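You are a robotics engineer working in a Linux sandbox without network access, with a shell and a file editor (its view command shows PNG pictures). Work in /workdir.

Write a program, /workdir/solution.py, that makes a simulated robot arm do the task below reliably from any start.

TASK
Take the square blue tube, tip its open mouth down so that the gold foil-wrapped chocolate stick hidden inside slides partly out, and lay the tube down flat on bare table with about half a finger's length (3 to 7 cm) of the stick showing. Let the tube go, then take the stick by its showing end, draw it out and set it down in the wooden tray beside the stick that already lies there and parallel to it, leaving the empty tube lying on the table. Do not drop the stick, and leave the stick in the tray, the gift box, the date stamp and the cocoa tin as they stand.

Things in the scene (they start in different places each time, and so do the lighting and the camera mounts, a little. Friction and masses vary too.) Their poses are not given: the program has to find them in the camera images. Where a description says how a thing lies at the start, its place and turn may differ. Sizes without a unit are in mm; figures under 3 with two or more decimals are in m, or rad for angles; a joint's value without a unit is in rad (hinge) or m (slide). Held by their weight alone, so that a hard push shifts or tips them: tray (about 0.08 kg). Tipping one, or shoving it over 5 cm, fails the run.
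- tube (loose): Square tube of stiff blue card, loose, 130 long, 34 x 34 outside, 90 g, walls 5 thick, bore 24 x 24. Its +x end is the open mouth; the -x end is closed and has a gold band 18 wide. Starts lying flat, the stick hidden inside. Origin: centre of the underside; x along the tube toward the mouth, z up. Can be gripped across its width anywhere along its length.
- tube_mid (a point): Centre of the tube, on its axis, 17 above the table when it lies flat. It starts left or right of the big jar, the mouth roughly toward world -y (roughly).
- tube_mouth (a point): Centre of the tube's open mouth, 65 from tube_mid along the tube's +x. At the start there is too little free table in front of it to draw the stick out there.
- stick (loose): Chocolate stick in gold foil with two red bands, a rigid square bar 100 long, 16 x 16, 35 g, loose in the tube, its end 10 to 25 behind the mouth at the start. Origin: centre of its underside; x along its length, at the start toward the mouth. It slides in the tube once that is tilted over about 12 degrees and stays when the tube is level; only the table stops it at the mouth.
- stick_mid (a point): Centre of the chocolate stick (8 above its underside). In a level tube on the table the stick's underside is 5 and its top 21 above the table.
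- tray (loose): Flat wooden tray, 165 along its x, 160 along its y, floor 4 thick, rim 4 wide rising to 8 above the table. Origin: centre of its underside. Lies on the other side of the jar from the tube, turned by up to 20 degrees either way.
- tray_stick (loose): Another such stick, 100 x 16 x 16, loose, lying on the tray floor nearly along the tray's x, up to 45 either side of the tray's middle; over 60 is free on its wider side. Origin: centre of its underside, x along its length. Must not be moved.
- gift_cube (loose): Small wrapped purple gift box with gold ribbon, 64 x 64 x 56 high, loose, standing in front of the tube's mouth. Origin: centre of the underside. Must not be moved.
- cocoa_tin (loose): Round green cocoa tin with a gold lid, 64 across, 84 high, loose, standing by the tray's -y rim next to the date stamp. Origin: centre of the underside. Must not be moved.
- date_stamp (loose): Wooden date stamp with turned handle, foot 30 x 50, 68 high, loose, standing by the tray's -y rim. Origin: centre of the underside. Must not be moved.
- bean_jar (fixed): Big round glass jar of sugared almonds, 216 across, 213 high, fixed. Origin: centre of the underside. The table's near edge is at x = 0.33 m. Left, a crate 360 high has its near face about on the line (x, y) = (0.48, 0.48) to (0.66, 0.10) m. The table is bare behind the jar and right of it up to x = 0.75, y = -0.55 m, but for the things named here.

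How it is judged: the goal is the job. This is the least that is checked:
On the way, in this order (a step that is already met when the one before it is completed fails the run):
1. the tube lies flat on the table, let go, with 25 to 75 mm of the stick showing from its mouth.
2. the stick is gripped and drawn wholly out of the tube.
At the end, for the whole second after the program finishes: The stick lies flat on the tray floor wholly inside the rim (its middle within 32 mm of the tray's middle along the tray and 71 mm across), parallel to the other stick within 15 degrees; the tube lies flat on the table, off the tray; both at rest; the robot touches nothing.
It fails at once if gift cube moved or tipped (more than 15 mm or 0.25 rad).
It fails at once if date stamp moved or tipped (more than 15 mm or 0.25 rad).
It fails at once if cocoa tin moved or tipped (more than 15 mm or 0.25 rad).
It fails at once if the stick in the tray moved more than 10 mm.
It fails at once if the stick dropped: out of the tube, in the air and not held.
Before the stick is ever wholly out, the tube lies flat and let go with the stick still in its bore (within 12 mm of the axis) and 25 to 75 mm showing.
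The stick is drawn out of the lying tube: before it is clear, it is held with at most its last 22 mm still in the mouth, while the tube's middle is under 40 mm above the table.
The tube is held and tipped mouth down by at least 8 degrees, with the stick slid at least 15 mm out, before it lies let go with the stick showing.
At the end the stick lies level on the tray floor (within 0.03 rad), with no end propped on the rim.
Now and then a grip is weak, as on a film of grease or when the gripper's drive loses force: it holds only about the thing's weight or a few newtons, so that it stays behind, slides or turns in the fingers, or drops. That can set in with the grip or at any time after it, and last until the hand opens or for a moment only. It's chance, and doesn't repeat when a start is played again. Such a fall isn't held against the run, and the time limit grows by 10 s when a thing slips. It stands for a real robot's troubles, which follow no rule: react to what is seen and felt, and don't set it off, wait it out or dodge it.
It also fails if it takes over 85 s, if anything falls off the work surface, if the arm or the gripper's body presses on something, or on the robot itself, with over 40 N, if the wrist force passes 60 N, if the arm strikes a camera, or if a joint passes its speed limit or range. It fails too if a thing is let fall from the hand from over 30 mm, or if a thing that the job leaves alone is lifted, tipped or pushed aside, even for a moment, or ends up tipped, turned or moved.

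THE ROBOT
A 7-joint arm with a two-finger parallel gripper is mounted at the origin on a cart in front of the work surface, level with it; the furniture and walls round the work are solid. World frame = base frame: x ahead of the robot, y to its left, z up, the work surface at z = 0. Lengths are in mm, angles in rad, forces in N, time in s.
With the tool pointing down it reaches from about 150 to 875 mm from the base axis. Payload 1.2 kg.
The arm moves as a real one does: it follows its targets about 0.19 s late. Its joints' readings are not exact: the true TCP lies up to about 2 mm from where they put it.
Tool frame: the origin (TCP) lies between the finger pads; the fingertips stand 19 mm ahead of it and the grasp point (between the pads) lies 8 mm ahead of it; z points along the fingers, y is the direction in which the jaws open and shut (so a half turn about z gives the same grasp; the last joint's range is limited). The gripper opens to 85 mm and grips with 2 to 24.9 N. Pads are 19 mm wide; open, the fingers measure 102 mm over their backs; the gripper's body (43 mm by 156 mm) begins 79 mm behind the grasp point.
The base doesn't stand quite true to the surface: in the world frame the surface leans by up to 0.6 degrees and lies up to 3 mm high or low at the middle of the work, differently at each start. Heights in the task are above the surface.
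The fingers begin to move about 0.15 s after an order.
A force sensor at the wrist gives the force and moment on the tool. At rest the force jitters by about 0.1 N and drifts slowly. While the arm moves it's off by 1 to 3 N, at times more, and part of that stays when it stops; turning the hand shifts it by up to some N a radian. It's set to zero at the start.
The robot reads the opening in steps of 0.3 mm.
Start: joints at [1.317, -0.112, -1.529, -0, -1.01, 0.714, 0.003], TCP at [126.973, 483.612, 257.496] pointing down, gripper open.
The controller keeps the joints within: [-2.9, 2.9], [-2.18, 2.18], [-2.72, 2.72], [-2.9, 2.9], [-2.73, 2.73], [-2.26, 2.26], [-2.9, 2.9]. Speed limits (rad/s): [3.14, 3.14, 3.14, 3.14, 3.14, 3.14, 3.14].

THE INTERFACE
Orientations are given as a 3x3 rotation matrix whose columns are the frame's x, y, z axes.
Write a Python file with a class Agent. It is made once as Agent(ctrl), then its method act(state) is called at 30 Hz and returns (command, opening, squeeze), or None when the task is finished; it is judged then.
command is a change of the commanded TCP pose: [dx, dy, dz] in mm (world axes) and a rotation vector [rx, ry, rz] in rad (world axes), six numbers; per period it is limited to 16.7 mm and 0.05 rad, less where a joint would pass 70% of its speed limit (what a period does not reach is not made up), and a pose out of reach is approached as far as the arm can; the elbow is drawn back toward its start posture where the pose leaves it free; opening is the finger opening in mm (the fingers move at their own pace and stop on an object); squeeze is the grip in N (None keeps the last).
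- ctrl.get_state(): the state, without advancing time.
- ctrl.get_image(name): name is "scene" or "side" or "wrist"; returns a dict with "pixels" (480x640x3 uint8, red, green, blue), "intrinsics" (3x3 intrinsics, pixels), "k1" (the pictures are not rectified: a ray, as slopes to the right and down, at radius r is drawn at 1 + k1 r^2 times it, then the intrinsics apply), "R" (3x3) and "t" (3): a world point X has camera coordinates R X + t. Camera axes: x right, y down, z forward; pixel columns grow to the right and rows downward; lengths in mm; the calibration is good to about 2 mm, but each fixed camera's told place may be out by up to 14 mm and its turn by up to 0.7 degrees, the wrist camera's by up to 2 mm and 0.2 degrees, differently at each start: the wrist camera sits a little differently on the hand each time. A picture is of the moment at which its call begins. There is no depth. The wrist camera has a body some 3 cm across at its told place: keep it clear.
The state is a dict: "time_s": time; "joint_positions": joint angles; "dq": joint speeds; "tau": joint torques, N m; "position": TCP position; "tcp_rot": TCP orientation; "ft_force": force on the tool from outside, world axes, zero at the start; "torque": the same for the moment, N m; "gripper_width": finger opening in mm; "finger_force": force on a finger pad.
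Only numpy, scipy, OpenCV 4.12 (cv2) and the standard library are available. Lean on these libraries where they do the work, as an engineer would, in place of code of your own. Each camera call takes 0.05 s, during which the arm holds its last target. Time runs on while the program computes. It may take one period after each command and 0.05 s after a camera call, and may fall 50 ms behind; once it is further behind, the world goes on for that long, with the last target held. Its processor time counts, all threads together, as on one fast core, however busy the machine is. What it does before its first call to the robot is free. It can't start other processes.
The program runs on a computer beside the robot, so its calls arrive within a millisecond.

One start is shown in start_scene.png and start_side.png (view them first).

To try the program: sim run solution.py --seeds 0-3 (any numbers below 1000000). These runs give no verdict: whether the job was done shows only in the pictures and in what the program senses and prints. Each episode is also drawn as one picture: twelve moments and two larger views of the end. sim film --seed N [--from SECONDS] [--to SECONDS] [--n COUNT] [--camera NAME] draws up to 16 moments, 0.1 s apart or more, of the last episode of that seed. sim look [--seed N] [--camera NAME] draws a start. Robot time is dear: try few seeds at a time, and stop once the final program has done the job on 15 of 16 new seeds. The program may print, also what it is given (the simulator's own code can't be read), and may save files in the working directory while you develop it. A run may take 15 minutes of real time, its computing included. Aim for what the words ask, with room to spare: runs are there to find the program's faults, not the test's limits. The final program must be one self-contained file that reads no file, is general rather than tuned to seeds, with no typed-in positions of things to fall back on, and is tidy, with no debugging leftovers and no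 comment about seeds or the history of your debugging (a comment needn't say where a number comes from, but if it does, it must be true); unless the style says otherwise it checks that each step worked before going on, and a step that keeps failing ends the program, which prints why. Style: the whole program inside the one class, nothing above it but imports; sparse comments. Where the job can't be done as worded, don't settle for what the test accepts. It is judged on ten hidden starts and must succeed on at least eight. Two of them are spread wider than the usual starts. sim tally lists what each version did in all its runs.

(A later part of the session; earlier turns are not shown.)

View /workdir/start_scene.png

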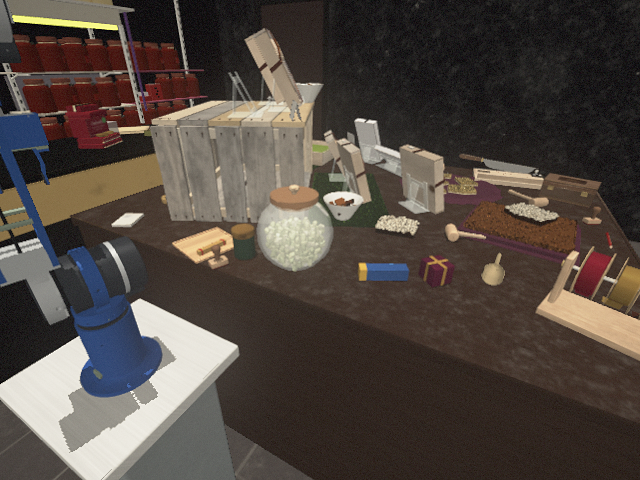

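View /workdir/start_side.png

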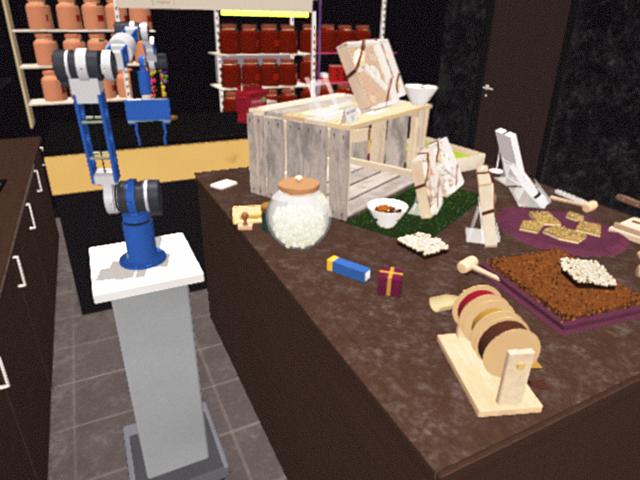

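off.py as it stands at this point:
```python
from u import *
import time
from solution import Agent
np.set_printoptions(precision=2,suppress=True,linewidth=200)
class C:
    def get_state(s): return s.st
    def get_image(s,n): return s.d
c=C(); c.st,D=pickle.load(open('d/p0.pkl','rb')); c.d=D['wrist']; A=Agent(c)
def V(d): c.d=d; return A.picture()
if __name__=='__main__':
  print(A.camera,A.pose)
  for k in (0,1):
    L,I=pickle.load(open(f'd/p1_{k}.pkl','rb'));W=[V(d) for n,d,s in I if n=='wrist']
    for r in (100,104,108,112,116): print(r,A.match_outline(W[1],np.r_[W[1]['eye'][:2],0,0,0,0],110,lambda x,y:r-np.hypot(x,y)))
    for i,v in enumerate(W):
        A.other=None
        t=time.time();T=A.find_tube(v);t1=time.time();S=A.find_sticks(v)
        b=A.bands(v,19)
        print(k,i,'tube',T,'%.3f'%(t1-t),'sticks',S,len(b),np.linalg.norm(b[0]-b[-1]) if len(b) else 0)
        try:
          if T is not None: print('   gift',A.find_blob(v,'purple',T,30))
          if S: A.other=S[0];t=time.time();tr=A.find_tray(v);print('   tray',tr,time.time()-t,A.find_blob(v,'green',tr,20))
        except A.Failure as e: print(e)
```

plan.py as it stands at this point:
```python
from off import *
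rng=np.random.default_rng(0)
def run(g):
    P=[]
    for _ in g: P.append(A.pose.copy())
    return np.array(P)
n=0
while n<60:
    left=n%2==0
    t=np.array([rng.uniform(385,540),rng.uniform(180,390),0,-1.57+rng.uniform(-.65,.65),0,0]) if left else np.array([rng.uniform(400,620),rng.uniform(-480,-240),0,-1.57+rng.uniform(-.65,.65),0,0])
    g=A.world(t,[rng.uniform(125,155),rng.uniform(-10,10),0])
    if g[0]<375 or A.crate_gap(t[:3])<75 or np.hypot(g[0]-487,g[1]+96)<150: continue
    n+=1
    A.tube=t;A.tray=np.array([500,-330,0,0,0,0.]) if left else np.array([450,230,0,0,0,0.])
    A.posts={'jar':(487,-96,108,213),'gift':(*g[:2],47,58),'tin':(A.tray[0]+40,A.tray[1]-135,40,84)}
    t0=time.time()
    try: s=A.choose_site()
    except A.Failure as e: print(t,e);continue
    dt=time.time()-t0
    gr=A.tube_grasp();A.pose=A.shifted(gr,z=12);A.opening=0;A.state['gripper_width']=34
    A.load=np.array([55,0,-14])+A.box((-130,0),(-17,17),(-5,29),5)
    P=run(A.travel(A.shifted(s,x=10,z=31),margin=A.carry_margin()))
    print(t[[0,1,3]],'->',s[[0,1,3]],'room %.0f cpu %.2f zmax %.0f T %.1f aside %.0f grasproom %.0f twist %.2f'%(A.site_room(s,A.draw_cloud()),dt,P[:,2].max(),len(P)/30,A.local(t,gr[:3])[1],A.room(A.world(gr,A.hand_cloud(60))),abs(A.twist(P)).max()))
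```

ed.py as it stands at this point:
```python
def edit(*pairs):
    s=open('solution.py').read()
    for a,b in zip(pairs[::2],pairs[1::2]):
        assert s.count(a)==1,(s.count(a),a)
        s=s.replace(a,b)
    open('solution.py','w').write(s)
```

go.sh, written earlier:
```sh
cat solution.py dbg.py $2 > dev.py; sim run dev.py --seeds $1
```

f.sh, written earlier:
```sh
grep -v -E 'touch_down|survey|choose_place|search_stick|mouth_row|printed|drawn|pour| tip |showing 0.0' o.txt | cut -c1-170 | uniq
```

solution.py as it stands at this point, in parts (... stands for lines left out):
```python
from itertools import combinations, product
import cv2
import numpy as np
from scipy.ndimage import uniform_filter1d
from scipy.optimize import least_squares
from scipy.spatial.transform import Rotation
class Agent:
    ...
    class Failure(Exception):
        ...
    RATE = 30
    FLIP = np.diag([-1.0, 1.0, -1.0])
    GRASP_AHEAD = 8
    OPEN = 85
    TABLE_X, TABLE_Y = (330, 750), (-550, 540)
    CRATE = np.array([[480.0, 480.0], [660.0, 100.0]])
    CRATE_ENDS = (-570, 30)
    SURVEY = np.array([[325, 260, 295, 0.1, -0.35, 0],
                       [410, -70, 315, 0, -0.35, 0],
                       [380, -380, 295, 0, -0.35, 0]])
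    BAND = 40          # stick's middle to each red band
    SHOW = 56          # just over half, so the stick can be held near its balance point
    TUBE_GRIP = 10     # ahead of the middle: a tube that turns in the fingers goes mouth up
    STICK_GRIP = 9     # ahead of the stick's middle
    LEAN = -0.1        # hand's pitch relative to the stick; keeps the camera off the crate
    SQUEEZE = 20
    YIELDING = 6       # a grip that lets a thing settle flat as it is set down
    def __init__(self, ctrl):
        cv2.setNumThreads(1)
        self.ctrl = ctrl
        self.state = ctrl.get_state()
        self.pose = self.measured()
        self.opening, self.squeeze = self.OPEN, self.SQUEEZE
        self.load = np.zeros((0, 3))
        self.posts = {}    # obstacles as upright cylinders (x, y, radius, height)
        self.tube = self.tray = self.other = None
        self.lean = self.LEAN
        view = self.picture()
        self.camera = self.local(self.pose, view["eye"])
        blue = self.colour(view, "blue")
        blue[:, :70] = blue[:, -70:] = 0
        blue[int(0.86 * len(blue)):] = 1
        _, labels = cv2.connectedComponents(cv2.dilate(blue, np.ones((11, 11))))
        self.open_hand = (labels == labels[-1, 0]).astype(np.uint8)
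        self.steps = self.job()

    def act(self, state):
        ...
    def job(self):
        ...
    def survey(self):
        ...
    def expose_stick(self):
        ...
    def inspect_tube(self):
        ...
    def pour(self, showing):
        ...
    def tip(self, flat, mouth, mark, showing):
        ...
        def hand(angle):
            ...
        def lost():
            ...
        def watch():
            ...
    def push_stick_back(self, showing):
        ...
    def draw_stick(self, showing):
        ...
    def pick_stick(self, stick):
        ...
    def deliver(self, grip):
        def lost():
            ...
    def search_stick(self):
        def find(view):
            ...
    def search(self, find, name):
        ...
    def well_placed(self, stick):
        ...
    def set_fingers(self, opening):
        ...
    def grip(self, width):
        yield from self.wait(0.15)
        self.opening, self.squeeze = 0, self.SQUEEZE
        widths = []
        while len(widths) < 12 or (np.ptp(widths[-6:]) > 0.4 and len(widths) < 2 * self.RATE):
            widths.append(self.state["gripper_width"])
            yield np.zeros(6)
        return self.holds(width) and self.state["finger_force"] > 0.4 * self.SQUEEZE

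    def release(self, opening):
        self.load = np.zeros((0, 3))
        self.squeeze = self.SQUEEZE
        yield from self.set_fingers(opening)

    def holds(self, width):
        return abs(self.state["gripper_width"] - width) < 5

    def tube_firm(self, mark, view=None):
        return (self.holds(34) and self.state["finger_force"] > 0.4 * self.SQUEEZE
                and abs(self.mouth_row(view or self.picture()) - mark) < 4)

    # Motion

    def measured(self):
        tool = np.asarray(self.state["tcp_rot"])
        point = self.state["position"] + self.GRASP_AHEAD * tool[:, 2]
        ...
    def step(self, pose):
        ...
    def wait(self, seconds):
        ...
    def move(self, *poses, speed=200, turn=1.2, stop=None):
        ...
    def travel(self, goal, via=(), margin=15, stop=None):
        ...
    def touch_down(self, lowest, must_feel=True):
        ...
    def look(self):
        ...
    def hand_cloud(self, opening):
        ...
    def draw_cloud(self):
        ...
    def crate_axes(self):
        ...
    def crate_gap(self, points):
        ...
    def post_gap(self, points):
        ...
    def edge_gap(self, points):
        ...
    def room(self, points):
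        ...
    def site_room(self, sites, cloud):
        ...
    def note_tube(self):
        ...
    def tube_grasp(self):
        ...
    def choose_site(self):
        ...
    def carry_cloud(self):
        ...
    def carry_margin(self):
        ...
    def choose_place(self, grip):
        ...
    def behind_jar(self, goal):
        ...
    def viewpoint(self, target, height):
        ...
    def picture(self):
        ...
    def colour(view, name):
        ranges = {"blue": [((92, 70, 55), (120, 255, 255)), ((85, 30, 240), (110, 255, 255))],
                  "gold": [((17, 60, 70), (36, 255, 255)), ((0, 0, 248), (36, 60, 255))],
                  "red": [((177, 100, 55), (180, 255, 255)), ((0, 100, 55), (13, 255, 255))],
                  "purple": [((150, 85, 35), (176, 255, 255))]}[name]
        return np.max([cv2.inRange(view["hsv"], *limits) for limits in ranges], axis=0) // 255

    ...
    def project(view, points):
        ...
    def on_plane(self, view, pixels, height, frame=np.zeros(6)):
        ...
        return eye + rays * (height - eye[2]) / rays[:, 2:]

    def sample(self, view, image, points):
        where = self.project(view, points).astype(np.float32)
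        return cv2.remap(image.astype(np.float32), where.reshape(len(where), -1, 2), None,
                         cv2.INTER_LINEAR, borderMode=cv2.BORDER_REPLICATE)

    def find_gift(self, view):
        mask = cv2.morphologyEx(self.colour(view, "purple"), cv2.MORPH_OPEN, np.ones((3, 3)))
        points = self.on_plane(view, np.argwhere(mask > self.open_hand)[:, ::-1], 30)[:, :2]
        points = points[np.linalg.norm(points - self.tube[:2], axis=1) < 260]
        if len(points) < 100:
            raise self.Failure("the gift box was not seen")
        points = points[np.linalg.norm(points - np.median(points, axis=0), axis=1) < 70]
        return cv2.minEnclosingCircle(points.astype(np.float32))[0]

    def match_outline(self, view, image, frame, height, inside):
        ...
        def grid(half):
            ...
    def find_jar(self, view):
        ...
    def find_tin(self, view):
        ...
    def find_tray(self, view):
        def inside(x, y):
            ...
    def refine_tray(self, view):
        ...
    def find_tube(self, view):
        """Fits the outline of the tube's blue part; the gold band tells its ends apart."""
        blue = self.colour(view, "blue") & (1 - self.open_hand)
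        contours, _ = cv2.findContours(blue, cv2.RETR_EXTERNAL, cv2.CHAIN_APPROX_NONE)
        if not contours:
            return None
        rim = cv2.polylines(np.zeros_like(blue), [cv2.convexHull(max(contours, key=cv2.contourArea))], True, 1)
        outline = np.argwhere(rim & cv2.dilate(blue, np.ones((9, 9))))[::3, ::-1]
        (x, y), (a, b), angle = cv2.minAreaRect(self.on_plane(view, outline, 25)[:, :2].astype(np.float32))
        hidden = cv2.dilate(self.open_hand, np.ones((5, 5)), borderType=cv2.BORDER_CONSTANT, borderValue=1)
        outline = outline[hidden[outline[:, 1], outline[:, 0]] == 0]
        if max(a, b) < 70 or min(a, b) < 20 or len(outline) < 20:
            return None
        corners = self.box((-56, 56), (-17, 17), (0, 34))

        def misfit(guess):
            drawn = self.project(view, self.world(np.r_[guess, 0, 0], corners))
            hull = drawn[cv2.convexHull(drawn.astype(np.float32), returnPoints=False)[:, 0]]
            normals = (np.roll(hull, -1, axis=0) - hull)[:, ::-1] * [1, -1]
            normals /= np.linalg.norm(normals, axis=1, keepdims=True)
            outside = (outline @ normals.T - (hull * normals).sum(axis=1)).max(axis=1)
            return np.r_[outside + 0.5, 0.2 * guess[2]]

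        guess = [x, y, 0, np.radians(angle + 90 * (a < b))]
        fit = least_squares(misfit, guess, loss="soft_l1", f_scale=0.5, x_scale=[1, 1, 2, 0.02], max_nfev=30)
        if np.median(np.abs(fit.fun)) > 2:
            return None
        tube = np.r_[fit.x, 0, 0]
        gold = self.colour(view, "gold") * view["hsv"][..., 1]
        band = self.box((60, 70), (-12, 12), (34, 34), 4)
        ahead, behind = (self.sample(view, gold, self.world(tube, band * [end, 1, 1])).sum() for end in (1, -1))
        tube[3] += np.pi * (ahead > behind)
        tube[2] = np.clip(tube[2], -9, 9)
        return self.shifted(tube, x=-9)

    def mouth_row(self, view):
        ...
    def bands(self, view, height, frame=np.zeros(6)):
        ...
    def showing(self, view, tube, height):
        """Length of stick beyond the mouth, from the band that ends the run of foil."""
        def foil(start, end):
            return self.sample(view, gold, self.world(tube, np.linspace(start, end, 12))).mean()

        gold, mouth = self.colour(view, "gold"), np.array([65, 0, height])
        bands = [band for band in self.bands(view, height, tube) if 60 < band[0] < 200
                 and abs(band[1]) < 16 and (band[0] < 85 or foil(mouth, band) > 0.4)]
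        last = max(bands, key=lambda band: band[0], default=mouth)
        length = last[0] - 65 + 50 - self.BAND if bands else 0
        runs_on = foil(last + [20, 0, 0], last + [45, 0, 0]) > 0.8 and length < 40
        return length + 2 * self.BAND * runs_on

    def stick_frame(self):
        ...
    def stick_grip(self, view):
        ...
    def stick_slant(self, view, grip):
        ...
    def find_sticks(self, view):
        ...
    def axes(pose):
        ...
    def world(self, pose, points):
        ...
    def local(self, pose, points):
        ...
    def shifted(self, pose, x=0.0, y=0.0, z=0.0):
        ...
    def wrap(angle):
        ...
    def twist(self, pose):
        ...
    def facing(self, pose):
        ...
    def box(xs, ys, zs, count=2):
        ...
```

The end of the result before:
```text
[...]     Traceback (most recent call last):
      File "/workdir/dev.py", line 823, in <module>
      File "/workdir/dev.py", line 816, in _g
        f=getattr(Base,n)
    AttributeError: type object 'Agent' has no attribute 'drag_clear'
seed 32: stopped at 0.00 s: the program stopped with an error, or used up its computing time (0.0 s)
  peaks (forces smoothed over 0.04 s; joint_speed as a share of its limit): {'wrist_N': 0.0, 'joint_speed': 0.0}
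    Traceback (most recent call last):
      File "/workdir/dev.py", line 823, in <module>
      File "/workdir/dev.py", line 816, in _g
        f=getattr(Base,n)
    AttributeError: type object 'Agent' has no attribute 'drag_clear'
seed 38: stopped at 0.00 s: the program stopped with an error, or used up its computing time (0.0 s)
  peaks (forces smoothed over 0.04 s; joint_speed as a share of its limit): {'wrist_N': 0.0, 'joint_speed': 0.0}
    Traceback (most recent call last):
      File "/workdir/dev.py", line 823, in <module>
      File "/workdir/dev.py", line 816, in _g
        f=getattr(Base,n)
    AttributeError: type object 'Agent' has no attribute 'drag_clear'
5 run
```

```bash
cd /workdir; sed -i 's/ drag_clear//' dbg.py; sh go.sh 15,18,20,32,38 > o.txt; sh f.sh; grep choose_place o.txt
```

```text
seed 15: ran (42.33 s, 0.15 s of it while the program computed)
  peaks (forces smoothed over 0.04 s; joint_speed as a share of its limit): {'wrist_N': 6.79, 'joint_speed': 0.71}
    5.4-8.7 inspect_tube [] -> 0.0 [493.73 204.07   2.11   4.08   0.     0.  ]
       8.7 choose_site [480.   230.     2.11  -1.16   0.     0.  ] 
    9.8-10.5 grip [34.0] -> 1.0 w 34.0 f 20.0
       20.0 showing 9.36 
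       20.5 showing 22.87 
       22.0 showing 39.24 
       23.5 showing 55.98 
       28.4 showing 55.41 
    27.5-28.4 inspect_tube [] -> 55.41 [472.91 246.87   2.3    5.13   0.     0.  ]
    29.9-30.6 grip [16.0] -> 1.0 w 15.8 f 20.0
       32.1 stick_grip 8.14 
    28.4-32.1 draw_stick [55.4] -> 8.14 w 15.8 f 20.0
       35.7 stick_grip 8.25 
       35.7 stick_slant 0.0 
    32.1-39.9 deliver [8.1] -> None w 26.0 f 0.0
       41.0 well_placed 1.0 (array([-12.72,  39.3 ,   0.  ]), array([-1.14, -4.22,  4.  ]), np.float64(-0.008))
    Done: the stick lies in the tray.
    log d/r23.pkl {'jar': array([487., -94.]), 'gift': array([411.,  95.]), 'tin': array([ 624., -446.])} [ 580.19 -299.27    0.     -0.1     0.      0.  ] [ 585.58 -344.
seed 18: ran (42.28 s, 0.15 s of it while the program computed)
  peaks (forces smoothed over 0.04 s; joint_speed as a share of its limit): {'wrist_N': 8.03, 'joint_speed': 0.54}
    5.3-8.3 inspect_tube [] -> 0.0 [ 520.15 -269.72    3.93    4.39    0.      0.  ]
       8.3 choose_site [ 570.   -280.      3.93   -1.37    0.      0.  ] 
    9.4-10.1 grip [34.0] -> 1.0 w 34.0 f 20.0
       19.6 showing 17.38 
       20.1 showing 19.66 
       21.6 showing 35.57 
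       23.2 showing 53.76 
       28.3 showing 54.42 
    27.4-28.3 inspect_tube [] -> 54.42 [ 564.22 -260.5     3.1     4.9     0.      0.  ]
    29.8-30.6 grip [16.0] -> 1.0 w 15.8 f 20.0
       32.1 stick_grip 10.15 
    28.3-32.1 draw_stick [54.4] -> 10.15 w 15.8 f 20.0
       36.2 stick_grip 10.29 
       36.2 stick_slant 0.0 
    32.1-39.9 deliver [10.1] -> None w 26.0 f 0.0
       40.9 well_placed 1.0 (array([-11.4 , -40.45,   0.  ]), array([-1.77, -0.88,  4.  ]), np.float64(-0.008))
    Done: the stick lies in the tray.
    log d/r21.pkl {'jar': array([485., -96.]), 'gift': array([ 481., -407.]), 'tin': array([503.,  64.])} [442.68 201.83   0.     0.05   0.     0.  ] [448.73 242.17   4. 
seed 20: ran (41.46 s, 0.17 s of it while the program computed)
  peaks (forces smoothed over 0.04 s; joint_speed as a share of its limit): {'wrist_N': 8.0, 'joint_speed': 0.5}
    5.3-8.0 inspect_tube [] -> 0.0 [ 443.07 -367.74    3.17    4.75    0.      0.  ]
       8.0 choose_site [ 465.   -340.      3.17   -1.01    0.      0.  ] 
    9.2-9.9 grip [34.0] -> 1.0 w 34.0 f 20.0
       18.4 showing 15.67 
       18.9 showing 23.48 
       20.5 showing 39.79 
       21.9 showing 56.33 
       26.8 showing 57.31 
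    25.9-26.8 inspect_tube [] -> 57.31 [ 454.04 -324.81    2.68    5.27    0.      0.  ]
    28.3-29.1 grip [16.0] -> 1.0 w 15.8 f 19.9
       30.5 stick_grip 9.28 
    26.8-30.5 draw_stick [57.3] -> 9.28 w 15.8 f 20.0
       34.9 stick_grip 9.55 
       34.9 stick_slant 0.0 
    30.5-39.0 deliver [9.3] -> None w 26.0 f 0.0
       40.1 well_placed 1.0 (array([ 6.18, 41.03,  0.  ]), array([-5.12,  3.39,  4.  ]), np.float64(0.001))
    Done: the stick lies in the tray.
    log d/r20.pkl {'jar': array([487., -94.]), 'gift': array([ 444., -501.]), 'tin': array([533., 113.])} [439.32 226.15   0.     0.32   0.     0.  ] [443.6  187.55   4. 
seed 32: ran (40.96 s, 0.19 s of it while the program computed)
  peaks (forces smoothed over 0.04 s; joint_speed as a share of its limit): {'wrist_N': 8.2, 'joint_speed': 0.56}
    5.3-8.2 inspect_tube [] -> 0.0 [ 574.83 -244.45    3.45    4.6     0.      0.  ]
       8.2 choose_site [ 630.   -220.      3.45   -1.42    0.      0.  ] 
    9.3-10.0 grip [34.0] -> 1.0 w 34.0 f 20.0
       18.4 showing 11.03 
       18.9 showing 23.83 
       20.5 showing 41.38 
       21.9 showing 55.76 
       26.9 showing 54.77 
    26.0-26.9 inspect_tube [] -> 54.77 [ 626.62 -203.18    3.5     4.86    0.      0.  ]
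    28.4-29.2 grip [16.0] -> 1.0 w 15.8 f 20.0
       30.7 stick_grip 9.51 
    26.9-30.7 draw_stick [54.8] -> 9.51 w 15.8 f 20.0
       34.8 stick_grip 9.57 
       34.8 stick_slant 0.0 
    30.7-38.5 deliver [9.5] -> None w 26.0 f 0.0
       39.6 well_placed 1.0 (array([-13.6 ,  40.58,   0.  ]), array([-1.97, 33.09,  4.  ]), np.float64(0.004))
    Done: the stick lies in the tray.
    log d/r22.pkl {'jar': array([487., -94.]), 'gift': array([ 551., -376.]), 'tin': array([521., 131.])} [442.3  268.5    0.     0.13   0.     0.  ] [453.23 261.83   4. 
seed 38: ran (40.58 s, 0.12 s of it while the program computed)
  peaks (forces smoothed over 0.04 s; joint_speed as a share of its limit): {'wrist_N': 7.24, 'joint_speed': 0.6}
    5.3-8.5 inspect_tube [] -> 0.0 [441.64 311.96  -2.08   5.08   0.     0.  ]
       8.5 choose_site [420.   380.    -2.08  -1.73   0.     0.  ] 
    9.6-10.3 grip [34.0] -> 1.0 w 34.0 f 8.4
       18.5 showing 16.54 
       19.1 showing 23.64 
       20.6 showing 39.76 
       22.1 showing 56.16 
       26.9 showing 57.72 
    26.0-26.9 inspect_tube [] -> 57.72 [421.93 400.04  -2.55   4.56   0.     0.  ]
    28.4-29.2 grip [16.0] -> 1.0 w 15.8 f 20.0
       30.6 stick_grip 8.39 
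    26.9-30.6 draw_stick [57.7] -> 8.39 w 15.8 f 20.0
       34.4 stick_grip 8.49 
       34.4 stick_slant 0.0 
    30.6-38.2 deliver [8.4] -> None w 26.0 f 0.0
       39.2 well_placed 1.0 (array([ -6.76, -41.81,   0.  ]), array([ -2.76, -51.81,   4.  ]), np.float64(-0.002))
    Done: the stick lies in the tray.
    log d/r24.pkl {'jar': array([487., -96.]), 'gift': array([483., 180.]), 'tin': array([ 591., -423.])} [ 534.08 -285.56    0.     -0.03    0.      0.  ] [ 537.81 -295.
5 run
       32.1 choose_place [ 588.59 -305.65   18.     -0.14   -0.1     0.  ] 
       35.7 choose_place [ 589.47 -304.22   18.     -0.14   -0.1     0.  ] 
       32.1 choose_place [454.42 202.28  18.     0.09  -0.1    0.  ] 
       36.2 choose_place [454.4  202.51  18.     0.09  -0.1    0.  ] 
       30.5 choose_place [441.67 231.24  18.     0.4   -0.1    0.  ] 
       34.9 choose_place [444.03 231.12  18.     0.4   -0.1    0.  ] 
       30.7 choose_place [449.72 301.51  18.     0.09  -0.1    0.  ] 
       34.8 choose_place [449.27 301.63  18.     0.09  -0.1    0.  ] 
       30.6 choose_place [ 543.67 -336.13   18.     -0.03   -0.1     0.  ] 
       34.4 choose_place [ 541.09 -335.78   18.     -0.03   -0.1     0.  ]
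```

```bash
cd /workdir; cat > chk.py <<'E'
from off import *
import sys
for n in range(int(sys.argv[1]),int(sys.argv[2])):
    L,I=pickle.load(open(f'd/r{n}.pkl','rb'));c.st=I[0][3];c.d=I[0][2];B=Agent(c);sc=[]
    mo=B.match_outline
    def m(*a): r=mo(*a);sc.append(r[0]);return r
    B.match_outline=m
    l,mid,r=[V(i[2]) for i in I[1:4]]
    B.find_jar(mid);tv,yv=(l,r) if B.find_tube(l) is not None else (r,l)
    B.tube=B.find_tube(tv);S=B.find_sticks(yv);nb=len(B.bands(yv,17));B.other=S[0];B.tray=B.find_tray(yv);B.find_tin(yv)
    hue=np.median(tv['hsv'][...,0][B.colour(tv,'purple')>0])
    lat=[abs(B.local(B.other,m_[:3])[1]) for st,p,m_,o,sq,ph in L if m_[2]<36 and np.linalg.norm(m_[:2]-B.other[:2])<90]
    dips=[round(st['time_s'],1) for k,(st,p,m_,o,sq,ph) in enumerate(L) if o==0 and st['finger_force']<.5*sq and abs(st['gripper_width']-L[k-4][0]['gripper_width'])<1 and st['gripper_width']<36 and L[k-9][3]==0]
    e=np.abs(B.bands(V(I[-1][2]),15,B.other)[:,:2])-[40,0]
    print(n,'jar %.2f tray %.2f tin %.2f'%(sc[0],max(sc[1:-1]),sc[-1]),'sticks',len(S),nb,'gift',B.colour(tv,'purple').sum(),hue,'lat',np.round([min(lat),max(lat)],1) if lat else '','dips',dips[:1],dips[-1:],'other',np.sort(np.linalg.norm(e,axis=1))[:2])
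E
python3 chk.py 2 25; python3 plan.py | grep -v 'zmax 31'; python3 - <<'E'
from off import *
rng=np.random.default_rng(1);R=[]
for k in range(400):
    A.tray=np.array([rng.uniform(430,640),rng.uniform(-330,-255),0,rng.uniform(-.4,.4),0,0]) if k%2 else np.array([rng.uniform(420,490),rng.uniform(190,300),0,rng.uniform(-.4,.4),0,0])
    if A.crate_gap(A.world(A.tray,A.box((-82,82),(-80,80),(0,0)))).min()<-10 or np.hypot(A.tray[0]-487,A.tray[1]+96)<180: continue
    A.other=A.shifted(A.tray,rng.uniform(-12,12),rng.uniform(-45,45),4)+[0,0,0,rng.uniform(-.13,.13),0,0]
    A.posts={'jar':(487,-96,108,213),'tin':(*A.world(A.tray,[50,-138,0])[:2],35,84)}
    p=A.choose_place(9);R.append((A.room(A.world(p,A.hand_cloud(26))),p[5],A.local(A.tray,p[:3])[1],A.local(A.other,p[:3])[1],k%2))
R=np.array(R);print(len(R),R[np.argsort(R[:,0])][:8],(R[:,1]>0).mean(),abs(R[:,2]).max(),(abs(R[:,3])<35).mean())
E
```

```text
2 jar 0.83 tray 0.93 tin 0.65 sticks 1 2 gift 2378 166.0 lat [38.2 42.7] dips [] [] other [2.87 3.46]
3 jar 0.76 tray 0.93 tin 0.72 sticks 1 2 gift 1986 165.0 lat [37.4 41.6] dips [] [] other [4.01 4.96]
4 jar 0.70 tray 1.06 tin 1.14 sticks 1 2 gift 2162 167.0 lat [40.2 42.3] dips [] [] other [2.7  3.06]
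5 jar 0.66 tray 0.82 tin 0.99 sticks 1 2 gift 2044 168.0 lat [37.2 40.6] dips [] [] other [1.93 3.09]
6 jar 0.52 tray 1.00 tin 1.15 sticks 1 2 gift 2121 166.0 lat [37.5 39.5] dips [] [] other [1.35 3.07]
7 jar 0.77 tray 0.98 tin 1.00 sticks 1 2 gift 2861 167.0 lat [39.5 40.2] dips [] [] other [0.67 2.49]
8 jar 0.78 tray 1.00 tin 1.00 sticks 1 2 gift 3097 167.0 lat  dips [10.1] [17.9] other [656.47 732.18]
[438.37 388.93  -1.81] -> [510.   230.    -2.07] room 19 cpu 0.12 zmax 91 T 2.4 aside 0 grasproom 8 twist 2.53
335 [[  4.42   0.   -42.07 -40.     0.  ]
 [  7.11   0.     6.54  40.     0.  ]
 [  9.11   0.16   0.96  33.     1.  ]
 [  9.35   0.    11.38  40.     0.  ]
 [  9.91   0.08   5.61  33.     1.  ]
 [ 10.18   0.    -3.81 -40.     0.  ]
 [ 10.95   0.    -3.45 -40.     1.  ]
 [ 10.97   0.    -5.77  36.     1.  ]] 0.023880597014925373 51.3191706196604 0.023880597014925373
Traceback (most recent call last):
  File "/workdir/chk.py", line 10, in <module>
    B.tube=B.find_tube(tv);S=B.find_sticks(yv);nb=len(B.bands(yv,17));B.other=S[0];B.tray=B.find_tray(yv);B.find_tin(yv)
                                                                              ~^^^
IndexError: list index out of range
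```

```bash
cd /workdir; python3 - <<'E'
from off import *
L,I=pickle.load(open(f'd/r9.pkl','rb'));c.st=I[0][3];c.d=I[0][2];B=Agent(c);O=[]
for i in (0,1,3):
    v=V(I[i][2]);print(B.find_tube(v),B.find_sticks(v));im=v['pixels'][...,::-1].copy()
    cv2.drawContours(im,cv2.findContours(B.open_hand,1,1)[0],-1,(0,255,0));im[(B.colour(v,'blue')>B.open_hand)]=(255,0,255);O.append(im)
cv2.imwrite('m.png',np.hstack(O))
E
```

View /workdir/m.png

```text
[440.22 103.29   0.     2.89   0.     0.  ] []
[ 199.32 -157.23    0.      1.67    0.      0.  ] [array([476.64, 277.79,   4.  ,  -0.34,   0.  ,   0.  ])]
[ 481.04 -392.81    2.19    4.41    0.      0.  ] []
```

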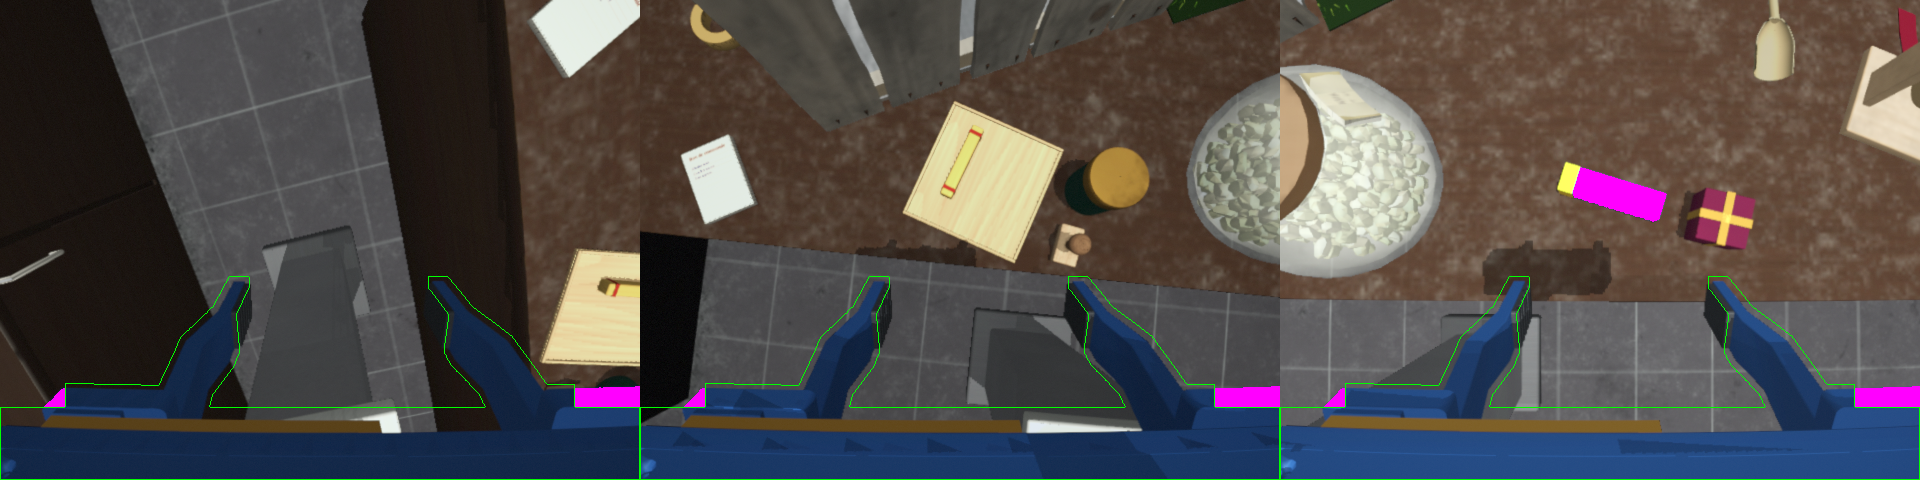

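```bash
cd /workdir; python3 - <<'E'
from ed import edit
s=open('solution.py').read()
edit(s[s.index('        blue = self.colour(view, "blue")\n        blue[:, :70]'):s.index('        self.steps = ')],'        self.open_hand = self.find_hand(view)\n',
'''    def find_gift(self''','''    def find_hand(self, view):
        """Mask of the open gripper, which is as blue as the tube."""
        mask = cv2.morphologyEx(self.colour(view, "hand"), cv2.MORPH_OPEN, np.ones((3, 3)))
        mask[:int(0.55 * len(mask))] = mask[:int(0.76 * len(mask)), -100:] = 0
        mask[int(0.86 * len(mask)):] = 1
        _, labels = cv2.connectedComponents(cv2.dilate(mask, np.ones((11, 11))))
        return (labels == labels[-1, 0]).astype(np.uint8)

    def find_gift(self''',
'''                  "gold": [((17''','''                  "hand": [((95, 80, 15), (125, 255, 255))],
                  "gold": [((17''',
'''        if not contours:
''','''        contours = [contour for contour in contours if len(contour) > 60
                    and self.edge_gap(self.on_plane(view, contour.mean(axis=0), 25)[0]) > -30]
        if not contours:
''')
E
python3 chk.py 2 25; cat solution.py | sed -n 1,330p
```

```text
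2 jar 0.83 tray 0.93 tin 0.65 sticks 1 2 gift 2378 166.0 lat [38.2 42.7] dips [] [] other [2.87 3.46]
3 jar 0.76 tray 0.93 tin 0.72 sticks 1 2 gift 1986 165.0 lat [37.4 41.6] dips [] [] other [4.01 4.96]
4 jar 0.70 tray 1.06 tin 1.14 sticks 1 2 gift 2162 167.0 lat [40.2 42.3] dips [] [] other [2.7  3.06]
5 jar 0.66 tray 0.82 tin 0.99 sticks 1 2 gift 2044 168.0 lat [37.2 40.6] dips [] [] other [1.93 3.09]
6 jar 0.52 tray 1.00 tin 1.15 sticks 1 2 gift 2121 166.0 lat [37.5 39.5] dips [] [] other [1.35 3.07]
7 jar 0.77 tray 0.98 tin 1.00 sticks 1 2 gift 2861 167.0 lat [39.5 40.2] dips [] [] other [0.67 2.49]
8 jar 0.78 tray 1.00 tin 1.00 sticks 1 2 gift 3097 167.0 lat  dips [10.1] [17.9] other [656.47 732.18]
9 jar 0.71 tray 1.03 tin 1.11 sticks 1 2 gift 2805 168.0 lat  dips [] [] other [707.6  776.59]
10 jar 0.78 tray 1.00 tin 1.00 sticks 1 2 gift 3097 167.0 lat [39.2 43.1] dips [] [] other [1.41 1.57]
11 jar 0.71 tray 1.03 tin 1.11 sticks 1 2 gift 2805 168.0 lat [40.7 44.9] dips [] [] other [0.97 1.95]
12 jar 0.77 tray 0.98 tin 1.00 sticks 1 2 gift 2861 167.0 lat [39.8 40.4] dips [] [] other [0.37 2.03]
13 jar 0.74 tray 1.07 tin 1.04 sticks 1 2 gift 2251 168.0 lat  dips [32.7] [32.7] other [409.37 456.19]
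14 jar 0.56 tray 0.72 tin 0.99 sticks 1 2 gift 2368 170.0 lat  dips [] [] other [655.44 677.4 ]
15 jar 0.76 tray 0.94 tin 1.13 sticks 1 2 gift 2957 166.0 lat  dips [43.9] [43.9] other [1.64 1.81]
16 jar 0.74 tray 1.07 tin 1.04 sticks 1 2 gift 2251 168.0 lat  dips [36.5] [36.5] other [8.01 8.66]
17 jar 0.56 tray 0.72 tin 0.99 sticks 1 2 gift 2368 170.0 lat [40.9 44.6] dips [28.5] [28.5] other [0.87 1.06]
18 jar 0.74 tray 1.07 tin 1.04 sticks 1 2 gift 2251 168.0 lat  dips [32.7] [32.7] other [405.4  459.56]
19 jar 0.74 tray 1.07 tin 1.04 sticks 1 2 gift 2251 168.0 lat  dips [33.0] [33.0] other [372.06 415.62]
20 jar 0.67 tray 0.79 tin 0.95 sticks 1 2 gift 2612 168.0 lat [39.6 40.2] dips [] [] other [1.87 2.05]
21 jar 0.76 tray 0.90 tin 0.92 sticks 1 2 gift 2388 168.0 lat [39.  41.2] dips [] [] other [0.64 1.15]
22 jar 0.69 tray 0.98 tin 1.07 sticks 1 2 gift 2597 166.0 lat [38.8 41.7] dips [11.3] [11.3] other [0.35 1.2 ]
23 jar 0.48 tray 0.77 tin 1.05 sticks 1 2 gift 2292 168.0 lat [38.4 40.6] dips [] [] other [1.95 1.99]
24 jar 0.45 tray 0.76 tin 0.91 sticks 1 2 gift 2121 168.0 lat [38.3 41.4] dips [10.3] [10.8] other [2.18 3.4 ]
from itertools import combinations, product

import cv2
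import numpy as np
from scipy.ndimage import uniform_filter1d
from scipy.optimize import least_squares
from scipy.spatial.transform import Rotation


class Agent:
    """Tips the stick partly out of the tube, draws it out and lays it in the tray.

    A pose is (x, y, z, yaw, pitch, roll). The hand's frame is at the grasp point,
    x toward the wrist camera, z up the fingers; positive pitch dips its x.
    Steps that take time are generators yielding one command per period.
    """

    class Failure(Exception):
        pass

    RATE = 30
    FLIP = np.diag([-1.0, 1.0, -1.0])
    GRASP_AHEAD = 8
    OPEN = 85
    TABLE_X, TABLE_Y = (330, 750), (-550, 540)
    CRATE = np.array([[480.0, 480.0], [660.0, 100.0]])
    CRATE_ENDS = (-570, 30)
    SURVEY = np.array([[325, 260, 295, 0.1, -0.35, 0],
                       [410, -70, 315, 0, -0.35, 0],
                       [380, -380, 295, 0, -0.35, 0]])
    BAND = 40          # stick's middle to each red band
    SHOW = 56          # just over half, so the stick can be held near its balance point
    TUBE_GRIP = 10     # ahead of the middle: a tube that turns in the fingers goes mouth up
    STICK_GRIP = 9     # ahead of the stick's middle
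    LEAN = -0.1        # hand's pitch relative to the stick; keeps the camera off the crate
    SQUEEZE = 20
    YIELDING = 6       # a grip that lets a thing settle flat as it is set down

    def __init__(self, ctrl):
        cv2.setNumThreads(1)
        self.ctrl = ctrl
        self.state = ctrl.get_state()
        self.pose = self.measured()
        self.opening, self.squeeze = self.OPEN, self.SQUEEZE
        self.load = np.zeros((0, 3))
        self.posts = {}    # obstacles as upright cylinders (x, y, radius, height)
        self.tube = self.tray = self.other = None
        self.lean = self.LEAN
        view = self.picture()
        self.camera = self.local(self.pose, view["eye"])
        self.open_hand = self.find_hand(view)
        self.steps = self.job()

    def act(self, state):
        self.state = state
        try:
            return next(self.steps), self.opening, self.squeeze
        except StopIteration:
            print("Done: the stick lies in the tray.")
        except self.Failure as why:
            print(f"Stopped: {why}.")
        return None

    # The job

    def job(self):
        yield from self.survey()
        showing = yield from self.expose_stick()
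        stick = None
        for _ in range(5):
            if stick is None:
                grip = yield from self.draw_stick(showing)
            else:
                grip = yield from self.pick_stick(stick)
            if grip is not None:
                yield from self.deliver(grip)
            elif stick is None:
                showing = yield from self.inspect_tube()
                if 20 < showing < 98:
                    continue
            stick = yield from self.search_stick()
            if self.well_placed(stick):
                return
        raise self.Failure("the stick could not be brought into the tray")

    def survey(self):
        views = []
        for pose in self.SURVEY:
            yield from self.move(pose, speed=400)
            views.append((yield from self.look()))
        left, middle, right = views
        self.posts["jar"] = (*self.find_jar(middle), 108, 213)
        for tube_view, tray_view in ((left, right), (right, left)):
            self.tube, sticks = self.find_tube(tube_view), self.find_sticks(tray_view)
            if self.tube is not None and sticks:
                break
        else:
            raise self.Failure("the tube and the stick in the tray were not both seen")
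        self.other = sticks[0]
        self.tray = self.find_tray(tray_view)
        self.posts["gift"] = (*self.find_gift(tube_view), 47, 58)
        self.posts["tin"] = (*self.find_tin(tray_view), 35, 84)

    def expose_stick(self):
        yield from self.inspect_tube()
        showing = 0
        for _ in range(5):
            if showing > 68:
                yield from self.push_stick_back(showing)
            else:
                yield from self.pour(showing)
            showing = yield from self.inspect_tube()
            if showing > 98:
                raise self.Failure("the stick came wholly out before the tube was laid down")
            if 33 <= showing <= 68 and self.site_room(self.tube, self.draw_cloud()) > 0:
                return showing
        raise self.Failure("the tube could not be laid down with 3 to 7 cm of stick showing")

    def inspect_tube(self):
        """Measures the lying tube from close above; returns how much of the stick shows."""
        self.posts = {k: v for k, v in self.posts.items() if not k.startswith("tube")}
        for _ in range(4):
            yield from self.travel(self.shifted(self.tube_grasp(), z=75))
            yield from self.set_fingers(self.OPEN)
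            view = yield from self.look()
            tube = self.find_tube(view)
            if tube is None:
                self.tube = yield from self.search(self.find_tube, "tube")
                continue
            moved = np.linalg.norm(tube[:2] - self.tube[:2])
            turned = abs(self.wrap(tube[3] - self.tube[3]))
            self.tube = tube
            if moved < 15 and turned < 0.2:
                return self.showing(view, tube, 17)
        raise self.Failure("the tube's pose could not be measured")

    def pour(self, showing):
        site, grasp = self.choose_site(), self.tube_grasp()
        aside = abs(self.local(self.tube, grasp[:3])[1])
        self.opening = min(self.OPEN, 58 + 2 * aside)
        yield from self.move(grasp, speed=120)
        if (yield from self.grip(34)):
            held = self.measured()
            mouth = self.local(held, self.world(self.tube, [65, 0, 5])) * [1, 0, 1]
            mark = self.mouth_row(self.picture())
            self.load = mouth + self.box((-130, showing), (-17, 17), (-5, 29), 5)
            yield from self.move(self.shifted(self.pose, z=12), speed=60)
            yield from self.wait(0.2)
            if self.tube_firm(mark):
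                above = self.shifted(site, x=65 - mouth[0], z=17 - mouth[2])
                yield from self.travel(above, margin=self.carry_margin(), stop=lambda: not self.holds(34))
            if self.holds(34):
                flat = yield from self.touch_down(held[2] - 20)
                if showing < 40 and self.tube_firm(mark):
                    yield from self.tip(flat, mouth, mark, showing)
            self.tube = np.r_[self.world(self.pose, mouth - [65, 0, 0])[:2], site[2], self.pose[3], 0, 0]
        yield from self.release(58)
        yield from self.move(self.pose + [0, 0, 45, 0, 0, 0], speed=150)
        self.opening = self.OPEN

    def tip(self, flat, mouth, mark, showing):
        """Lets the stick slide against the table, backs the tube off it, and levels the tube."""
        def hand(angle):
            height = max(8.5, out * np.sin(angle) - 4)
            pose = self.shifted(flat, x=mouth[0] + ahead + out * (1 - np.cos(angle)),
                                z=mouth[2] - 5 + height)
            pose[4] = angle
            return self.shifted(pose, *-mouth)

        def lost():
            return not self.holds(34)

        def watch():
            view = self.picture()
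            tube = self.shifted(self.measured(), *(mouth - [65, 0, 5]))
            return self.tube_firm(mark, view), self.showing(view, tube, 21)

        before, out, ahead, tilt, firm = showing, max(28, showing), 15, 0.17, True
        yield from self.move(flat + [0, 0, 6, 0, 0, 0], speed=60)
        yield from self.wait(0.3)
        yield from self.move(*[hand(a) for a in np.linspace(0, tilt, 4)], speed=50, turn=0.3, stop=lost)
        # Tipped any faster, the stick gathers enough speed to skid on across the table.
        while firm and showing < before + 6 and tilt < 0.65:
            for _ in range(3):
                tilt += 0.003
                yield self.step(hand(tilt))
            firm, showing = watch()
            if before > 15 and tilt > 0.35:
                break
        before = 0
        for _ in range(6):
            yield from self.wait(0.5)
            firm, showing = watch()
            if not firm or showing > self.SHOW - 4:
                break
            if showing < before + 3:
                tilt = min(tilt + 0.04, 0.65)
            else:
                back = min(self.SHOW - showing, 18)
                before, out, ahead = showing, max(out, showing + back), ahead - back
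            yield from self.move(hand(tilt), speed=25, turn=0.08, stop=lost)
        if not firm:
            self.squeeze = self.YIELDING
        out = max(out, min(showing, self.SHOW))
        yield from self.move(*[hand(a) for a in np.linspace(tilt - 0.06, 0, 10)], turn=0.25, stop=lost)
        if not lost():
            yield from self.touch_down(flat[2] - 6, must_feel=False)

    def push_stick_back(self, showing):
        start = self.facing(self.shifted(self.tube, x=65 + showing + 20, z=17))
        self.opening = 4
        yield from self.travel(self.shifted(start, z=45))
        yield from self.set_fingers(4)
        yield from self.move(start, speed=80)
        yield from self.move(self.shifted(start, x=self.SHOW - showing - 10), speed=30)
        yield from self.move(self.shifted(self.pose, x=6), speed=30)
        yield from self.move(self.shifted(self.pose, z=60), speed=120)

    def draw_stick(self, showing):
        """Returns how far ahead of its middle the stick is held, or None if it is not held."""
        reach = max(showing - 50 + self.STICK_GRIP, 15)
        droop = 5 / showing if showing > 51 else 0
        grasp = self.facing(self.shifted(self.tube, x=65 + reach, z=19 - reach * droop))
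        grasp[4] = droop + self.LEAN
        axis = np.array([np.cos(grasp[3]), np.sin(grasp[3]), 0, 0, 0, 0])
        up = np.array([0, 0, 1.0, 0, 0, 0])
        self.opening = 40
        yield from self.move(grasp + 45 * up, speed=200)
        yield from self.move(grasp, speed=80)
        if (yield from self.grip(16)):
            start = self.pose + 1.5 * up
            yield from self.move(start, start + (115 - showing) * axis, speed=60,
                                 stop=lambda: not self.holds(16))
            yield from self.wait(0.2)
            grip = self.stick_grip(self.picture())
            if self.holds(16) and grip is not None and abs(grip - (reach + 50 - showing)) < 8:
                return grip
        yield from self.release(40)
        yield from self.move(self.pose + 55 * up, speed=150)
        return None

    def pick_stick(self, stick):
        self.note_tube()
        options = []
        cloud = self.hand_cloud(30)
        for turn, grip, lean, roll in product((0, np.pi), (4, 15, 30, -15), (self.LEAN, -0.25, 0.2),
                                              (0, -0.25, 0.25)):
            pose = self.facing(self.shifted(stick + [0, 0, 0, turn, 0, 0], x=grip, z=15))
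            pose[4:] = lean, roll
            points = self.world(pose, cloud)
            by_other = (np.abs(self.local(self.other, points)) - [50, 8, 16]).max(axis=1).min()
            room = min(self.room(points), by_other, 8)
            awkward = 0.1 * abs(grip - 4) + 10 * np.hypot(lean - self.LEAN, roll) + 0.3 * abs(pose[3])
            if abs(self.twist(pose)) < 2.6:
                options.append((room - awkward, pose, grip, room))
        _, grasp, grip, room = max(options, key=lambda option: option[0])
        if room < -4:
            raise self.Failure("the stick lies where the hand cannot get at it")
        self.opening, self.lean = 30, grasp[4]
        yield from self.travel(grasp + [0, 0, 50, 0, 0, 0])
        yield from self.move(grasp + [0, 0, 9, 0, 0, 0], speed=80)
        floor = yield from self.touch_down(grasp[2] - 20)
        for height in (12, 3):
            yield from self.move(floor + [0, 0, height, 0, 0, 0], speed=60)
            yield from self.wait(0.3)
        if (yield from self.grip(16)):
            return self.stick_grip(self.picture()) or grip
        yield from self.release(30)
        yield from self.move(self.pose + [0, 0, 110, 0, 0, 0], speed=150)
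        return None

    def deliver(self, grip):
        def lost():
            return not self.holds(16)

        self.note_tube()
        # The lowest points allow for a stick that swings down in the fingers.
        self.load = np.vstack([self.box((-50 - grip, 50 - grip), (-8, 8), (-8, 8), 4),
                               self.box((-10, 10), (-8, 8), (-50 - abs(grip), 0))])
        hover = self.choose_place(grip) + [0, 0, 75, 0, 0, 0]
        yield from self.travel(hover, via=self.behind_jar(hover), stop=lost)
        if not lost():
            view = yield from self.look()
            self.refine_tray(view)
            place, slant = self.choose_place(grip), self.stick_slant(view, grip)
            # A slanting stick is swung down flat about its low end.
            arm = 50 + grip
            heading = np.array([np.cos(place[3]), np.sin(place[3])])
            arc = [place + np.r_[arm * (np.cos(a) - 1) * heading, 12 + arm * np.sin(a), 0, 0, 0]
                   for a in np.linspace(slant, 0, 6)]
            self.squeeze = self.SQUEEZE if slant < 0.25 else self.YIELDING
            yield from self.move(arc[0], speed=110, stop=lost)
            self.squeeze = self.YIELDING
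            if not lost():
                yield from self.move(*arc, speed=50, stop=lost)
            if not lost():
                yield from self.touch_down(place[2] - 18)
        yield from self.release(26)
        yield from self.move(self.pose + [0, 0, max(0, 130 - self.pose[2]), 0, 0, 0], speed=130)

    def search_stick(self):
        def find(view):
            return next(iter(self.find_sticks(view)), None)

        stick = yield from self.search(find, "stick")
        if self.well_placed(stick):
            return stick
        yield from self.travel(self.viewpoint(stick, 130))
        return (yield from self.search(find, "stick"))

    def search(self, find, name):
        yield from self.set_fingers(self.OPEN)
        found = find((yield from self.look()))
        poses = sorted(self.SURVEY, key=lambda pose: abs(pose[1] - self.pose[1]))
        for pose in [self.viewpoint(self.pose, 250), *poses]:
            if found is None:
                yield from self.travel(pose)
                found = find((yield from self.look()))
        if found is None:
            raise self.Failure(f"the {name} is nowhere to be seen")
        return found

    def well_placed(self, stick):
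        corners = self.local(self.tray, self.world(stick, self.box((-50, 50), (-8, 8), (0, 0))))
        inside = np.all(np.abs(corners[:, :2]) < [76, 73])
        apart = abs(self.local(self.other, stick[:3])[1]) > 15
        return inside and apart and abs(np.sin(stick[3] - self.other[3])) < 0.15

    # Gripping
```

```bash
cd /workdir; python3 - <<'E'
from ed import edit
edit('''        return self.holds(width) and self.state["finger_force"] > 0.4 * self.SQUEEZE
''','''        return self.firm(width)
''',
'''    def tube_firm(self, mark, view=None):
        return (self.holds(34) and self.state["finger_force"] > 0.4 * self.SQUEEZE
                and abs(self.mouth_row(view or self.picture()) - mark) < 4)
''','''    def firm(self, width):
        return self.holds(width) and self.state["finger_force"] > 0.4 * self.SQUEEZE

    def tube_firm(self, mark, view=None):
        return self.firm(34) and abs(self.mouth_row(view or self.picture()) - mark) < 4
''','if self.holds(16) and grip is not None','if self.firm(16) and grip is not None',
'band[0] < 85 or','band[0] < 100 or','and length < 40','and length < 46',
'''z=12), speed=60)
            yield from self.wait(0.2)''','''z=12), speed=60)
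            yield from self.wait(0.35)''',
'''self.draw_cloud()) > 0:
                return showing
''','''self.draw_cloud()) > 0:
                print(f"The tube lies with {showing:.0f} mm of the stick showing.")
                return showing
            print(f"The tube is not ready ({showing:.0f} mm showing); trying again.")
''',
'''                if 20 < showing < 98:
''','''                if 20 < showing < 98:
                    print("The stick is still in the tube; trying again.")
''',
'''            if self.well_placed(stick):
                return
        raise''','''            if self.well_placed(stick):
                apart = abs(self.local(self.other, stick[:3])[1])
                skew = np.degrees(abs(stick[3] - self.other[3]))
                print(f"The stick lies in the tray, {apart:.0f} mm from the other, {skew:.1f} degrees off.")
                return
            print("The stick is not in its place; trying again.")
        raise''','print("Done: the stick lies in the tray.")','print("Done.")',
'# Tipped any faster, the stick gathers enough speed to skid on across the table.','# Tipped quickly, the stick gathers enough speed to skid on across the table.')
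E
sim run solution.py --seeds 1000-1007
```

```text
seed 1000: ran (42.01 s, 0.17 s of it while the program computed)
  peaks (forces smoothed over 0.04 s; joint_speed as a share of its limit): {'wrist_N': 8.05, 'joint_speed': 0.5}
  printed:
    The tube lies with 58 mm of the stick showing.
    The stick lies in the tray, 39 mm from the other, 0.0 degrees off.
    Done.
seed 1001: ran (42.07 s, 0.13 s of it while the program computed)
  peaks (forces smoothed over 0.04 s; joint_speed as a share of its limit): {'wrist_N': 6.6, 'joint_speed': 0.62}
  printed:
    The tube lies with 56 mm of the stick showing.
    The stick lies in the tray, 35 mm from the other, 0.1 degrees off.
    Done.
seed 1002: ran (43.3 s, 0.18 s of it while the program computed)
  peaks (forces smoothed over 0.04 s; joint_speed as a share of its limit): {'wrist_N': 9.04, 'joint_speed': 0.49}
  printed:
    The tube lies with 55 mm of the stick showing.
    The stick lies in the tray, 39 mm from the other, 0.1 degrees off.
    Done.
seed 1003: ran (41.98 s, 0.12 s of it while the program computed)
  peaks (forces smoothed over 0.04 s; joint_speed as a share of its limit): {'wrist_N': 7.61, 'joint_speed': 0.64}
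  printed:
    The tube lies with 57 mm of the stick showing.
    The stick lies in the tray, 40 mm from the other, 0.0 degrees off.
    Done.
seed 1004: ran (42.9 s, 0.15 s of it while the program computed)
  peaks (forces smoothed over 0.04 s; joint_speed as a share of its limit): {'wrist_N': 7.03, 'joint_speed': 0.71}
  printed:
    The tube lies with 54 mm of the stick showing.
    The stick lies in the tray, 37 mm from the other, 0.2 degrees off.
    Done.
seed 1005: ran (41.61 s, 0.16 s of it while the program computed)
  peaks (forces smoothed over 0.04 s; joint_speed as a share of its limit): {'wrist_N': 6.84, 'joint_speed': 0.69}
  printed:
    The tube lies with 57 mm of the stick showing.
    The stick lies in the tray, 38 mm from the other, 0.1 degrees off.
    Done.
seed 1006: ran (42.17 s, 0.18 s of it while the program computed)
  peaks (forces smoothed over 0.04 s; joint_speed as a share of its limit): {'wrist_N': 6.96, 'joint_speed': 0.51}
  printed:
    The tube lies with 56 mm of the stick showing.
    The stick lies in the tray, 40 mm from the other, 0.7 degrees off.
    Done.
seed 1007: ran (41.39 s, 0.19 s of it while the program computed)
  peaks (forces smoothed over 0.04 s; joint_speed as a share of its limit): {'wrist_N': 7.52, 'joint_speed': 0.53}
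  printed:
    The tube lies with 57 mm of the stick showing.
    The stick lies in the tray, 38 mm from the other, 0.1 degrees off.
    Done.
seed 1000 drawn, picture: /workdir/pics/film_42_1000.png
seed 1001 drawn, picture: /workdir/pics/film_42_1001.png
seed 1002 drawn, picture: /workdir/pics/film_42_1002.png
seed 1003 drawn, picture: /workdir/pics/film_42_1003.png
seed 1004 drawn, picture: /workdir/pics/film_42_1004.png
seed 1005 drawn, picture: /workdir/pics/film_42_1005.png
seed 1006 drawn, picture: /workdir/pics/film_42_1006.png
seed 1007 drawn, picture: /workdir/pics/film_42_1007.png
8 run
```

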